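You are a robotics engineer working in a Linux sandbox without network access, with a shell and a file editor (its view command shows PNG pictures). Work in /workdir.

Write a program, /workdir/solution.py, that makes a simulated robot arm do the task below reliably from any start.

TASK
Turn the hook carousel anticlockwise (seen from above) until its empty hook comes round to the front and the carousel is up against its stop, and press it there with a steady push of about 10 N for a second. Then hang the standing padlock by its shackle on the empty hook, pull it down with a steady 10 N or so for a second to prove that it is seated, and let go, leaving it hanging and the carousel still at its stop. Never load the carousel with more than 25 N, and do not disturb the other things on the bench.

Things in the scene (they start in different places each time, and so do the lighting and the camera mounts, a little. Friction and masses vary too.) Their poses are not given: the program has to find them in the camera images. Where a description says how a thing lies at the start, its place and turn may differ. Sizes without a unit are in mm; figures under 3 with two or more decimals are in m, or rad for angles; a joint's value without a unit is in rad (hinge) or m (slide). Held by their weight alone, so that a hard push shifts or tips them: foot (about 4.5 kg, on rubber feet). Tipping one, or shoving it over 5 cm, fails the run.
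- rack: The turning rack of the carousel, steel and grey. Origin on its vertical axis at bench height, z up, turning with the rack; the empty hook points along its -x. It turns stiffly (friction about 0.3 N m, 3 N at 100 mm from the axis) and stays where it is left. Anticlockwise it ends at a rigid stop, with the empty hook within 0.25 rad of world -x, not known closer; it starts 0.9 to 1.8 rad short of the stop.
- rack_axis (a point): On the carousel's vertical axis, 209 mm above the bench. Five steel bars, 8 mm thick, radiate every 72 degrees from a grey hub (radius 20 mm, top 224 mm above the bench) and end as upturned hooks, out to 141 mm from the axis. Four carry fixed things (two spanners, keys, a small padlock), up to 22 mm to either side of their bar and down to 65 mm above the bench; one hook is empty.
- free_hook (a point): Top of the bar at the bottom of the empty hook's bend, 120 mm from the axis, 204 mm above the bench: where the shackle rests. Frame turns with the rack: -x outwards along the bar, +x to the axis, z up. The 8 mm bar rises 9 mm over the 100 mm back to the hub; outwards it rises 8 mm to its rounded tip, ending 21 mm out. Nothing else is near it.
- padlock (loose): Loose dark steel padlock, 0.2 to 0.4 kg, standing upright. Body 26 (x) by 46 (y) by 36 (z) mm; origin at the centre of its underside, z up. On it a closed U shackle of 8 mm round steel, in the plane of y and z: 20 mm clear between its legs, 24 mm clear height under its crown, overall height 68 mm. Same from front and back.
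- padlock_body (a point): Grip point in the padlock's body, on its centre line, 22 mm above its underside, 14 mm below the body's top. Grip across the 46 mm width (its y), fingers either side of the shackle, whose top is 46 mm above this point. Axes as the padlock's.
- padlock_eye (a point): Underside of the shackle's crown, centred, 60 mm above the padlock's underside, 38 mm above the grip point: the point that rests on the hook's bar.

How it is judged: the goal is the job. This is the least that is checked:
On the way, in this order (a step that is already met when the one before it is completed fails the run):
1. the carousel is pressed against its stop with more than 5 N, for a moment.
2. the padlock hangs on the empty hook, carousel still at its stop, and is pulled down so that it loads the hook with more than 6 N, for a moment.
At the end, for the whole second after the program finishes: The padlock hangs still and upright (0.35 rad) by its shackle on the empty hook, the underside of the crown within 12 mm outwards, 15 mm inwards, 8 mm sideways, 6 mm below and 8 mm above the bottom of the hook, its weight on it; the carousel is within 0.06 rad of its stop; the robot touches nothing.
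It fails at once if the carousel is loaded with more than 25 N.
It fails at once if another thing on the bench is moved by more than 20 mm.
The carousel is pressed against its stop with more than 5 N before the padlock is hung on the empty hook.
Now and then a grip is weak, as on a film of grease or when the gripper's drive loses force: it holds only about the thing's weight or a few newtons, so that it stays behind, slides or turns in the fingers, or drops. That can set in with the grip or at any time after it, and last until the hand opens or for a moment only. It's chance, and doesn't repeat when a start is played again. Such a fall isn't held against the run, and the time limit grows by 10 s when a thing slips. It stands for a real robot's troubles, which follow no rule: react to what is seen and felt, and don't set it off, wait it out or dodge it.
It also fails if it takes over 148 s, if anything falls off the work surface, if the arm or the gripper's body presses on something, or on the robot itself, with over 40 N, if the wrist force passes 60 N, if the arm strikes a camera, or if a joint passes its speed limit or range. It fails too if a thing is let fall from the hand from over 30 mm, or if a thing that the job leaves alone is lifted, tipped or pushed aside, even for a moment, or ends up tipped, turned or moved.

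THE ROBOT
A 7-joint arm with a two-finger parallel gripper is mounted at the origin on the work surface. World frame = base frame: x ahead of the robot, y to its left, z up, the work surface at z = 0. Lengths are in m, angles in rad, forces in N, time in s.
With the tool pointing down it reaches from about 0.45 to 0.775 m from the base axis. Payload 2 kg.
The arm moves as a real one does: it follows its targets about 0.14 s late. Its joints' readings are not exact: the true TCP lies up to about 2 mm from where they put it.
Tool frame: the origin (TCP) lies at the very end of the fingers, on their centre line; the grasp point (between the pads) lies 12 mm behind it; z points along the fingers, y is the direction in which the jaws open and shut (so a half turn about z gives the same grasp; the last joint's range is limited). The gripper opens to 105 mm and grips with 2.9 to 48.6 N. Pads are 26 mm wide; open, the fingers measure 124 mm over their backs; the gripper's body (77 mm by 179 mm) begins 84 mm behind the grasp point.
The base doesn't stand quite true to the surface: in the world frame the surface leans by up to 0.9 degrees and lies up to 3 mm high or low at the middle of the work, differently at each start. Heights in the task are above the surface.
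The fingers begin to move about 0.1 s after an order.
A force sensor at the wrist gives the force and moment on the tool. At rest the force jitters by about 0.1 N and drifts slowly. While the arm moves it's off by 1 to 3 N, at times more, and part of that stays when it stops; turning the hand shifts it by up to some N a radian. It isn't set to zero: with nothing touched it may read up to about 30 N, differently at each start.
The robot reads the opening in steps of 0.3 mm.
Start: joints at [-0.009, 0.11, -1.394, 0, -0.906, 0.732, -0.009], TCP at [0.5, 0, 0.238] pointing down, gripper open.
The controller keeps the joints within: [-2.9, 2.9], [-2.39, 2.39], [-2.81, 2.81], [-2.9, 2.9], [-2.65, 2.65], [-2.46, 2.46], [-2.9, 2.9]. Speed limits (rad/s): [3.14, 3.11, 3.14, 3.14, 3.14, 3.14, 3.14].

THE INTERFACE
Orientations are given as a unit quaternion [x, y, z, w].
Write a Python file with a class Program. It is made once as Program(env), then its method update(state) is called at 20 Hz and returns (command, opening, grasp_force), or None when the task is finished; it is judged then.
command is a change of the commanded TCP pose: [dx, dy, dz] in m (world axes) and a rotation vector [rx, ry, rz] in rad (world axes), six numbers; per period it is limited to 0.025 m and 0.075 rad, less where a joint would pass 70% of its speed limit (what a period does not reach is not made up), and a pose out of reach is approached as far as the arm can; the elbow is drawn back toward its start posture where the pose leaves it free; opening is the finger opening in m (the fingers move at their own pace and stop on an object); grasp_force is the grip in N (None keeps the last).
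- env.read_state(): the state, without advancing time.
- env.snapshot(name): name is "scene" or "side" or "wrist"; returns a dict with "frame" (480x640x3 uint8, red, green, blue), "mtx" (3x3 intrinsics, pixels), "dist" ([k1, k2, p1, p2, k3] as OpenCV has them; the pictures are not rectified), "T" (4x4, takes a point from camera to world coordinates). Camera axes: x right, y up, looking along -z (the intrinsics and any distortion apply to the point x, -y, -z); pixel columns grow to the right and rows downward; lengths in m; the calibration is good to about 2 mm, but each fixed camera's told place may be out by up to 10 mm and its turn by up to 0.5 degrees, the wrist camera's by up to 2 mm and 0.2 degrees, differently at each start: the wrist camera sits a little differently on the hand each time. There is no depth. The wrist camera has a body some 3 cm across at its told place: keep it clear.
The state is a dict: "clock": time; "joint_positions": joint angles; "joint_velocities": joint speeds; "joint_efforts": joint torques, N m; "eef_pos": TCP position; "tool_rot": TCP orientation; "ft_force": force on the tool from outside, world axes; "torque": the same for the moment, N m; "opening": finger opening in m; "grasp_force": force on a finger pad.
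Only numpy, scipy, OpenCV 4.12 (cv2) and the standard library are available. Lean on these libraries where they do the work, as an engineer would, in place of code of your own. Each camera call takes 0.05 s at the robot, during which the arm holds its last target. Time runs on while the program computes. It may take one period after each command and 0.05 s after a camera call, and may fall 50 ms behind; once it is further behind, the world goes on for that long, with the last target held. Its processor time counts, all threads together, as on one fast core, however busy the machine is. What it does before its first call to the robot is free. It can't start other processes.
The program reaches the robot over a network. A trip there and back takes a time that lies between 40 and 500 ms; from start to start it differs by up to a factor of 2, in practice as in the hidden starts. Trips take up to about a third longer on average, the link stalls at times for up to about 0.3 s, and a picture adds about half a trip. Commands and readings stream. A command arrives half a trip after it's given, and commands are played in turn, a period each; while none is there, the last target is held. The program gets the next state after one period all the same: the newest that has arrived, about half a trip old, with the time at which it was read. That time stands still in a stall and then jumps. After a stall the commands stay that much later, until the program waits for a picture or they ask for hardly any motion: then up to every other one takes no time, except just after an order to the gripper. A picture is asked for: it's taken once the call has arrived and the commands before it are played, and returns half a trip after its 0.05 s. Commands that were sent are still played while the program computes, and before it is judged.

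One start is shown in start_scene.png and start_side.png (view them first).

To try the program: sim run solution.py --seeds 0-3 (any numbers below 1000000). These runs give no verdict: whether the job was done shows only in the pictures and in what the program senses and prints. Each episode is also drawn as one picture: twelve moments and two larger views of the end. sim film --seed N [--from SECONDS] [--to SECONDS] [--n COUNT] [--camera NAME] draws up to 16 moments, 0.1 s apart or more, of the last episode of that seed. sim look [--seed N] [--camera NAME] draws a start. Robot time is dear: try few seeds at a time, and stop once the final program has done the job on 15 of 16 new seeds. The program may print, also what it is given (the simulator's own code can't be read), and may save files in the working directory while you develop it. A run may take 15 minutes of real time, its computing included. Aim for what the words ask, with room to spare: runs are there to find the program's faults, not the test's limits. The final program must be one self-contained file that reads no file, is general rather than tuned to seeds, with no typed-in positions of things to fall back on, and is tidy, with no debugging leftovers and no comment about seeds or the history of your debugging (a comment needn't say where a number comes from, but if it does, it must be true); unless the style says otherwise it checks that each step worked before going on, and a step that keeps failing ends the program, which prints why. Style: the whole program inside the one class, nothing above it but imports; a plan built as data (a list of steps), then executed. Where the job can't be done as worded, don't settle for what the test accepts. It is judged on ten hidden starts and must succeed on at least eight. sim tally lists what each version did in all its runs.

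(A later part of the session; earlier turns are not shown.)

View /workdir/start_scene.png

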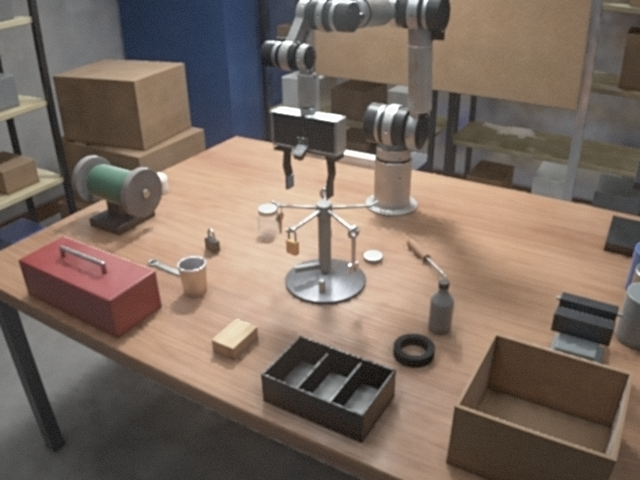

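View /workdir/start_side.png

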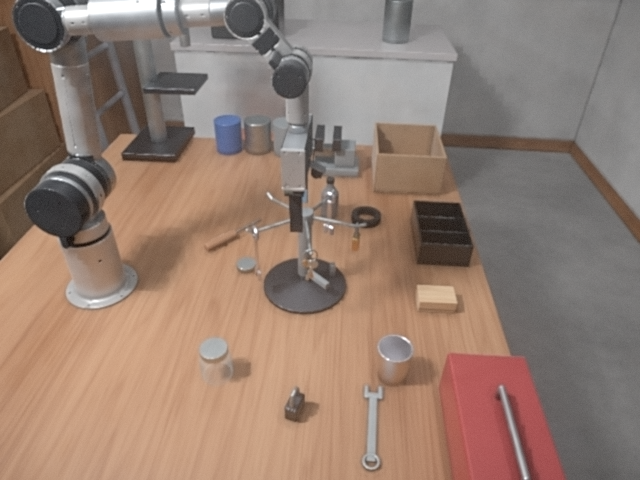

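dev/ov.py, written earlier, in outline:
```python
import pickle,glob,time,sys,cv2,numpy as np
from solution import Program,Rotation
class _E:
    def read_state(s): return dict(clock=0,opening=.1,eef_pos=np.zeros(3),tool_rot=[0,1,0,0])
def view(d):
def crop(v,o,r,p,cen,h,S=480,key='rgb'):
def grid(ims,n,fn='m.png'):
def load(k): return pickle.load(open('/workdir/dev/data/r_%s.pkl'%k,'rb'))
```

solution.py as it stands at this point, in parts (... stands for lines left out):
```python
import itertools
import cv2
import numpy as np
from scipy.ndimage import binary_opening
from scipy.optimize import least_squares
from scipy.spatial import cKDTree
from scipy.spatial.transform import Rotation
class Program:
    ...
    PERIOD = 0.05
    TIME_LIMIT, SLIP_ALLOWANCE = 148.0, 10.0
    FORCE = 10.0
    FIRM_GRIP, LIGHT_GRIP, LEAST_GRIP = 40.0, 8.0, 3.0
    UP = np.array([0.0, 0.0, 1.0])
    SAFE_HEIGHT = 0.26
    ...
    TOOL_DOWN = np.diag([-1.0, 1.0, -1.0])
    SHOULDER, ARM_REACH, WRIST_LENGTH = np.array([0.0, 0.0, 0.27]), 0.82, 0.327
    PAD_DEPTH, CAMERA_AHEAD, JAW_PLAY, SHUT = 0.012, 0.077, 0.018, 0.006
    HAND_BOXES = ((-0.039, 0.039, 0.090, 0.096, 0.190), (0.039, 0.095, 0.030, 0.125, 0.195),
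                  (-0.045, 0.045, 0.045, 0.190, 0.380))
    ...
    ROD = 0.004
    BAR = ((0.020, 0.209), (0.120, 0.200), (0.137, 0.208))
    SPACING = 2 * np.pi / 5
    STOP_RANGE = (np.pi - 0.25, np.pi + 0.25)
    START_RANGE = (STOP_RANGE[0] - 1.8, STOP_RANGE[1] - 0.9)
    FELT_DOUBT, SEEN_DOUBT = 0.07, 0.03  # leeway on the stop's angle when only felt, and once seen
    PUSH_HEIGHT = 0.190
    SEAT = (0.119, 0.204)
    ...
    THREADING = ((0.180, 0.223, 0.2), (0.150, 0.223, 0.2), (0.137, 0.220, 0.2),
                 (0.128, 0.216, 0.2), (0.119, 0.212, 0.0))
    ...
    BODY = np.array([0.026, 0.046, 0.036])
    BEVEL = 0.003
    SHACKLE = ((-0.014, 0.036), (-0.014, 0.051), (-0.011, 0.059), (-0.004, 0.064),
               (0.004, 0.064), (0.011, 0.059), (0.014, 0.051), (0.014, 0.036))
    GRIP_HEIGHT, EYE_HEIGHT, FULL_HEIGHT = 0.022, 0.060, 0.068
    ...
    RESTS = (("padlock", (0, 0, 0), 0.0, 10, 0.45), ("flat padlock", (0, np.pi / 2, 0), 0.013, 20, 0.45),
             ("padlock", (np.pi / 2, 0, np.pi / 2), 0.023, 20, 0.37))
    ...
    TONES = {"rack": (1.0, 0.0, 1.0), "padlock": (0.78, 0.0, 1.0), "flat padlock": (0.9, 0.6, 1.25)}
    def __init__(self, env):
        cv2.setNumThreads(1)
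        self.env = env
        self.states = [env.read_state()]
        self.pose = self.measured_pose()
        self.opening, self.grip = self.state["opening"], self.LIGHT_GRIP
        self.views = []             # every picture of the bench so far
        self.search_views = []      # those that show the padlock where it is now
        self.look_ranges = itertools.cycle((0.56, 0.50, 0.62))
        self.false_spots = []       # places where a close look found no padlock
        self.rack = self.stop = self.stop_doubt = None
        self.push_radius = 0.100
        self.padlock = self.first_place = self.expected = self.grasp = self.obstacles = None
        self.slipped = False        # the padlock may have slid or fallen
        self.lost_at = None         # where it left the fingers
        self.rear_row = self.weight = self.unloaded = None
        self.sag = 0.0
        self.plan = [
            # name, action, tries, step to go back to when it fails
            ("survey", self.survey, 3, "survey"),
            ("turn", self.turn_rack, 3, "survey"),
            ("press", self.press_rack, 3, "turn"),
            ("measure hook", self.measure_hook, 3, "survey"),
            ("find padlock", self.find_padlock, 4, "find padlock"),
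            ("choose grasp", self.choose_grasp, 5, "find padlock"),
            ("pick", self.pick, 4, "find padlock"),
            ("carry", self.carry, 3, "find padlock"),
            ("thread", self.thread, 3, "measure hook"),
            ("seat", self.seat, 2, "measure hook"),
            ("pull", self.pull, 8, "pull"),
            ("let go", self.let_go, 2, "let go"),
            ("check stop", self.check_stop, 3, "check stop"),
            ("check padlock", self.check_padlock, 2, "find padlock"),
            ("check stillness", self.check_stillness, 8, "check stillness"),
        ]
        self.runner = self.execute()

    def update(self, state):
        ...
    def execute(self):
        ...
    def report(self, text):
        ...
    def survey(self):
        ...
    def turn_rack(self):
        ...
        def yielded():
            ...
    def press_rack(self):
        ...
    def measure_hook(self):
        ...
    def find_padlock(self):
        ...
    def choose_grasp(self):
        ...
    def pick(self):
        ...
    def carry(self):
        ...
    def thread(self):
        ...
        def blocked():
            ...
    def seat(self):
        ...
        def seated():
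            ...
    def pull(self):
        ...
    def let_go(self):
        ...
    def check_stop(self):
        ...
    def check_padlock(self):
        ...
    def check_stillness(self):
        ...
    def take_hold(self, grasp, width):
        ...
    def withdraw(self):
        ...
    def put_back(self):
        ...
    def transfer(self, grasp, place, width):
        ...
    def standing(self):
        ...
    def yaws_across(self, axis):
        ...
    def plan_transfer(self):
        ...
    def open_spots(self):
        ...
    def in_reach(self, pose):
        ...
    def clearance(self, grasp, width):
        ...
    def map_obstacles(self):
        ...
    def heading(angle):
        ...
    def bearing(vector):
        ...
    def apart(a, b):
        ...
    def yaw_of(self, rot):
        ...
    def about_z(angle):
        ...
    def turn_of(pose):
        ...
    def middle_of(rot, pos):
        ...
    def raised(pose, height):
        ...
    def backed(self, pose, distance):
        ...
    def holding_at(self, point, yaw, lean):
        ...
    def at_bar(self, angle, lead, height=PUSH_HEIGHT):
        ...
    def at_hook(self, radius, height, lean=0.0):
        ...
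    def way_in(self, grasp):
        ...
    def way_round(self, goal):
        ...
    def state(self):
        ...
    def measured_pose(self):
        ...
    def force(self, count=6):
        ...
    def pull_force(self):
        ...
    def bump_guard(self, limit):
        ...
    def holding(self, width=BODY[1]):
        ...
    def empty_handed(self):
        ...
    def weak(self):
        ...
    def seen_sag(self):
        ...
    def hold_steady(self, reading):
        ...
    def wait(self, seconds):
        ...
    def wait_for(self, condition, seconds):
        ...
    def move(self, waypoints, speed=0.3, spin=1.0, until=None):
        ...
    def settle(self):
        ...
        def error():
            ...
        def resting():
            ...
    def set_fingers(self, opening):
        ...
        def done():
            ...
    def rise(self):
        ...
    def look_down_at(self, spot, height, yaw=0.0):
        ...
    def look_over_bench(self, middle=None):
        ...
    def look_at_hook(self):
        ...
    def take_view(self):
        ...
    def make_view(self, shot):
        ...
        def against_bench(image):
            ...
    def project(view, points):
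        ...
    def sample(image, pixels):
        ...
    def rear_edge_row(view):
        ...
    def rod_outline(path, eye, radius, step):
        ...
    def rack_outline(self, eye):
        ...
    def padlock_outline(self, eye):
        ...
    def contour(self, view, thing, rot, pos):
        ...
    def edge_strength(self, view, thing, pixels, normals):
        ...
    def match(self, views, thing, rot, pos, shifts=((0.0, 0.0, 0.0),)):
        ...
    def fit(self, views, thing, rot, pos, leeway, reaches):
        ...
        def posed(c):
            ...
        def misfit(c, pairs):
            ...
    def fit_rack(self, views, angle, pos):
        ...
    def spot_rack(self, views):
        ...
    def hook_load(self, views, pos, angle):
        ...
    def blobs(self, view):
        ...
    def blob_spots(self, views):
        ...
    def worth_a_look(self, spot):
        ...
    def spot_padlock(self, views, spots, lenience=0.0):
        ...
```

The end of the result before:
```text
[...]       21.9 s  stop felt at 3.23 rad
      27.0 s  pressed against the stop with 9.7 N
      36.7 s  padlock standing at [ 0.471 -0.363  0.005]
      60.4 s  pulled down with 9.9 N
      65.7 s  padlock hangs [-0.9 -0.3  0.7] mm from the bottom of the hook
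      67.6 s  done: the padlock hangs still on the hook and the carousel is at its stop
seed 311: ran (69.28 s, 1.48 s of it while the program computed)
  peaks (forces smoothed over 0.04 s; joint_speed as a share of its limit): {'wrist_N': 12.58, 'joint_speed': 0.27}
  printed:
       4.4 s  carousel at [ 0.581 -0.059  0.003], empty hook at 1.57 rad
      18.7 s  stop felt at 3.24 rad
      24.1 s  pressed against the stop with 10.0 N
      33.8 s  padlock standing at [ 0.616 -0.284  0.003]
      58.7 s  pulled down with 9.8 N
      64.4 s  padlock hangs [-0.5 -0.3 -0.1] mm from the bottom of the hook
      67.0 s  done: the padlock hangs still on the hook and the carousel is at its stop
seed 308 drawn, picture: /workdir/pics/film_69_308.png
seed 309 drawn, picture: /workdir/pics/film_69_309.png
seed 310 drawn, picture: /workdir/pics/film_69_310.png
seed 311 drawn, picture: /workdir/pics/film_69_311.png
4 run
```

```bash
cd /workdir; sim run solution.py --seeds 312-315; md5sum solution.py; sim tally | tail -30; python3 - <<'E'
import cv2,glob,numpy as np
ims=[]
for s in range(300,316):
    im=cv2.imread(sorted(glob.glob(f'/workdir/pics/film_*_{s}.png'))[-1])
    c=np.hstack([im[675:935,280:540],im[790:1050,770:1030]]); cv2.putText(c,str(s),(2,250),0,.6,(0,255,0),2); ims.append(c)
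cv2.imwrite('/workdir/dev/m.png',np.vstack([np.hstack(ims[i:i+4]) for i in range(0,16,4)]))
E
```

View /workdir/dev/m.png

```text
seed 312: ran (68.27 s, 1.63 s of it while the program computed)
  peaks (forces smoothed over 0.04 s; joint_speed as a share of its limit): {'wrist_N': 10.66, 'joint_speed': 0.41}
  printed:
       8.3 s  carousel at [ 0.687 -0.077  0.002], empty hook at 1.60 rad
      20.0 s  stop felt at 2.89 rad
      25.1 s  pressed against the stop with 10.0 N
      34.5 s  padlock standing at [ 0.472  0.431 -0.004]
      58.7 s  pulled down with 10.6 N
      64.2 s  padlock hangs [-1.7  0.5 -0. ] mm from the bottom of the hook
      66.2 s  done: the padlock hangs still on the hook and the carousel is at its stop
seed 313: ran (61.35 s, 1.33 s of it while the program computed)
  peaks (forces smoothed over 0.04 s; joint_speed as a share of its limit): {'wrist_N': 11.46, 'joint_speed': 0.39}
  printed:
       4.2 s  carousel at [ 0.576  0.116 -0.   ], empty hook at 1.85 rad
      15.5 s  stop felt at 3.09 rad
      20.7 s  pressed against the stop with 9.9 N
      29.2 s  padlock standing at [ 0.495  0.384 -0.003]
      52.0 s  pulled down with 11.0 N
      57.6 s  padlock hangs [-1.1 -0.2 -0.2] mm from the bottom of the hook
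      59.4 s  done: the padlock hangs still on the hook and the carousel is at its stop
seed 314: ran (71.47 s, 1.85 s of it while the program computed)
  peaks (forces smoothed over 0.04 s; joint_speed as a share of its limit): {'wrist_N': 12.13, 'joint_speed': 0.41}
  printed:
       8.2 s  carousel at [0.667 0.022 0.002], empty hook at 1.49 rad
      22.1 s  stop felt at 3.18 rad
      27.4 s  pressed against the stop with 9.9 N
      37.6 s  padlock standing at [ 0.401 -0.484 -0.001]
      62.1 s  pulled down with 10.2 N
      67.4 s  padlock hangs [-0.4 -0.6 -0. ] mm from the bottom of the hook
      69.5 s  done: the padlock hangs still on the hook and the carousel is at its stop
seed 315: ran (70.68 s, 2.92 s of it while the program computed)
  peaks (forces smoothed over 0.04 s; joint_speed as a share of its limit): {'wrist_N': 12.57, 'joint_speed': 0.38}
  printed:
      10.6 s  carousel at [0.693 0.07  0.001], empty hook at 2.35 rad
      20.9 s  stop felt at 3.26 rad
      26.1 s  pressed against the stop with 9.9 N
      36.7 s  padlock standing at [ 0.618 -0.288 -0.   ]
      49.3 s  the padlock slid 4 mm in the fingers
      61.5 s  pulled down with 11.0 N
      66.8 s  padlock hangs [-0.4  0.   0.1] mm from the bottom of the hook
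      68.7 s  done: the padlock hangs still on the hook and the carousel is at its stop
seed 312 drawn, picture: /workdir/pics/film_73_312.png
seed 313 drawn, picture: /workdir/pics/film_73_313.png
seed 314 drawn, picture: /workdir/pics/film_73_314.png
seed 315 drawn, picture: /workdir/pics/film_73_315.png
4 run
6f192f1c405775b7286a2bdc54495355  solution.py
versions 1-7: 22 runs
version 8, dev/logged.py: 3 runs, on seeds 11,14-15; peak wrist force 12 N, highest fall 136 mm, largest shift of a thing to be left alone 0 mm
version 9, dev/logged.py: 4 runs, on seeds 10-11,15-16; peak wrist force 46 N, highest fall 142 mm, largest shift of a thing to be left alone 8 mm
version 10, dev/logged.py: 4 runs, on seeds 10,13,15,17; peak wrist force 19 N, highest fall 142 mm, largest shift of a thing to be left alone 0 mm
version 11, dev/logged.py: 1 runs, on seeds 13; peak wrist force 13 N, highest fall 129 mm, largest shift of a thing to be left alone 0 mm
version 12, dev/logged.py: 1 runs, on seeds 13; peak wrist force 13 N, highest fall 117 mm, largest shift of a thing to be left alone 23 mm
version 13, dev/logged.py: 2 runs, on seeds 12,16; peak wrist force 18 N, highest fall 0 mm, largest shift of a thing to be left alone 0 mm
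version 14, solution.py: 12 runs, on seeds 100-111; peak wrist force 13 N, highest fall 0 mm, largest shift of a thing to be left alone 0 mm
version 15, dev/logged.py: 1 runs, on seeds 110; peak wrist force 2 N, highest fall 0 mm, largest shift of a thing to be left alone 0 mm
version 16, dev/logged.py: 3 runs, on seeds 110,215,234; peak wrist force 13 N, highest fall 0 mm, largest shift of a thing to be left alone 0 mm
version 17, dev/logged.py: 1 runs, on seeds 110; peak wrist force 12 N, highest fall 0 mm, largest shift of a thing to be left alone 0 mm
version 18, dev/logged.py: 3 runs, on seeds 223,225,246; peak wrist force 12 N, highest fall 0 mm, largest shift of a thing to be left alone 0 mm
version 19, solution.py as it stands: 16 runs, on seeds 300-315; peak wrist force 13 N, highest fall 24 mm, largest shift of a thing to be left alone 0 mm
```

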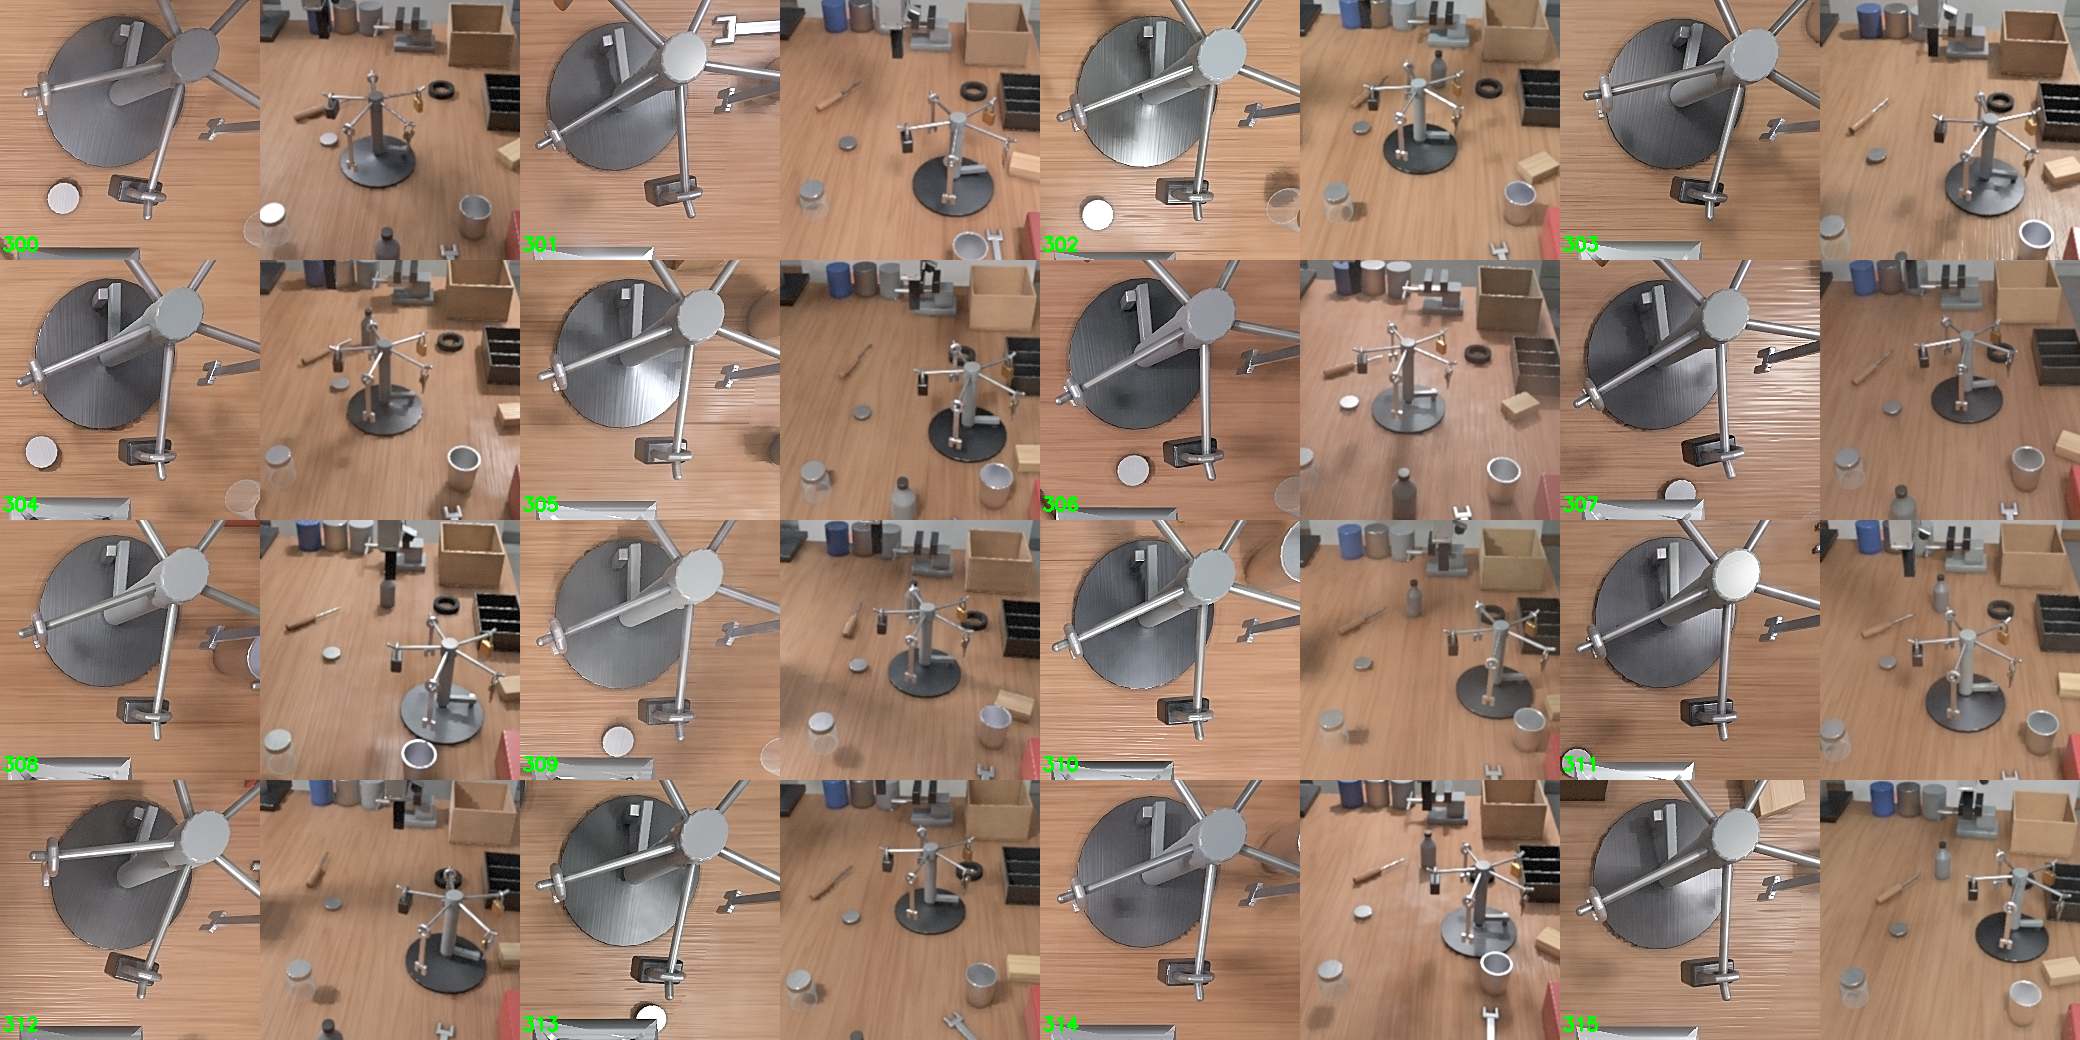

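```bash
cd /workdir/dev; python3 - <<'E'
from ov import *
sh,log,notes=load(122040)
ims=[]
cell=.0006; plane=np.array([[0,-cell,.80],[-cell,0,.46],[0,0,.02],[0,0,1]])
for t,d,s in sh:
    if t!='find padlock': continue
    v=view(d); im=cv2.warpPerspective(v['rgb'][...,::-1].astype(np.uint8),v['P']@plane,(480,600),flags=cv2.INTER_LINEAR|cv2.WARP_INVERSE_MAP)
    for k in range(0,600,83): cv2.line(im,(0,k),(480,k),(0,120,0)); cv2.line(im,(k,0),(k,600),(0,120,0))
    cv2.putText(im,'%.1f'%s['clock'],(5,25),0,.8,(0,255,0),2); ims.append(cv2.resize(im,(400,500)))
grid(ims,5)
E
sim tally | head -3
```

View /workdir/dev/m.png

```text
versions 1-7: 22 runs
version 8, dev/logged.py: 3 runs, on seeds 11,14-15; peak wrist force 12 N, highest fall 136 mm, largest shift of a thing to be left alone 0 mm
version 9, dev/logged.py: 4 runs, on seeds 10-11,15-16; peak wrist force 46 N, highest fall 142 mm, largest shift of a thing to be left alone 8 mm
```

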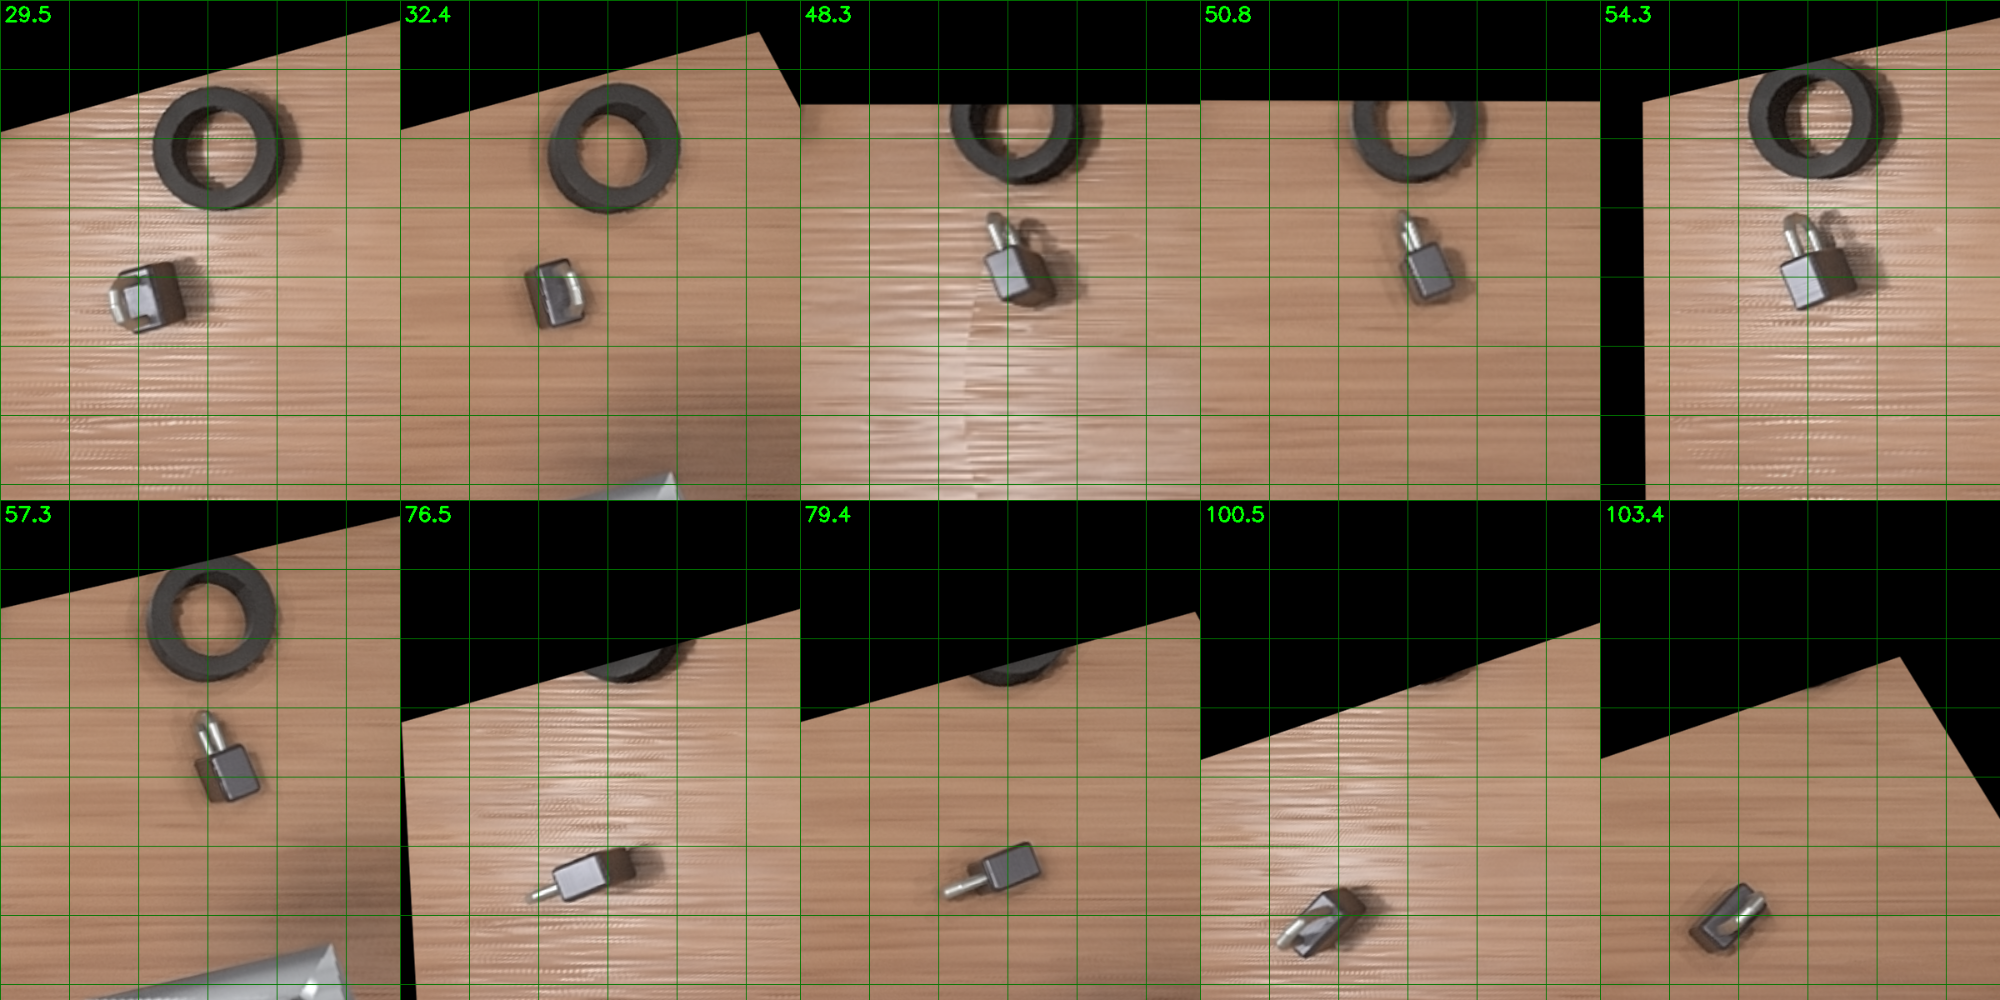

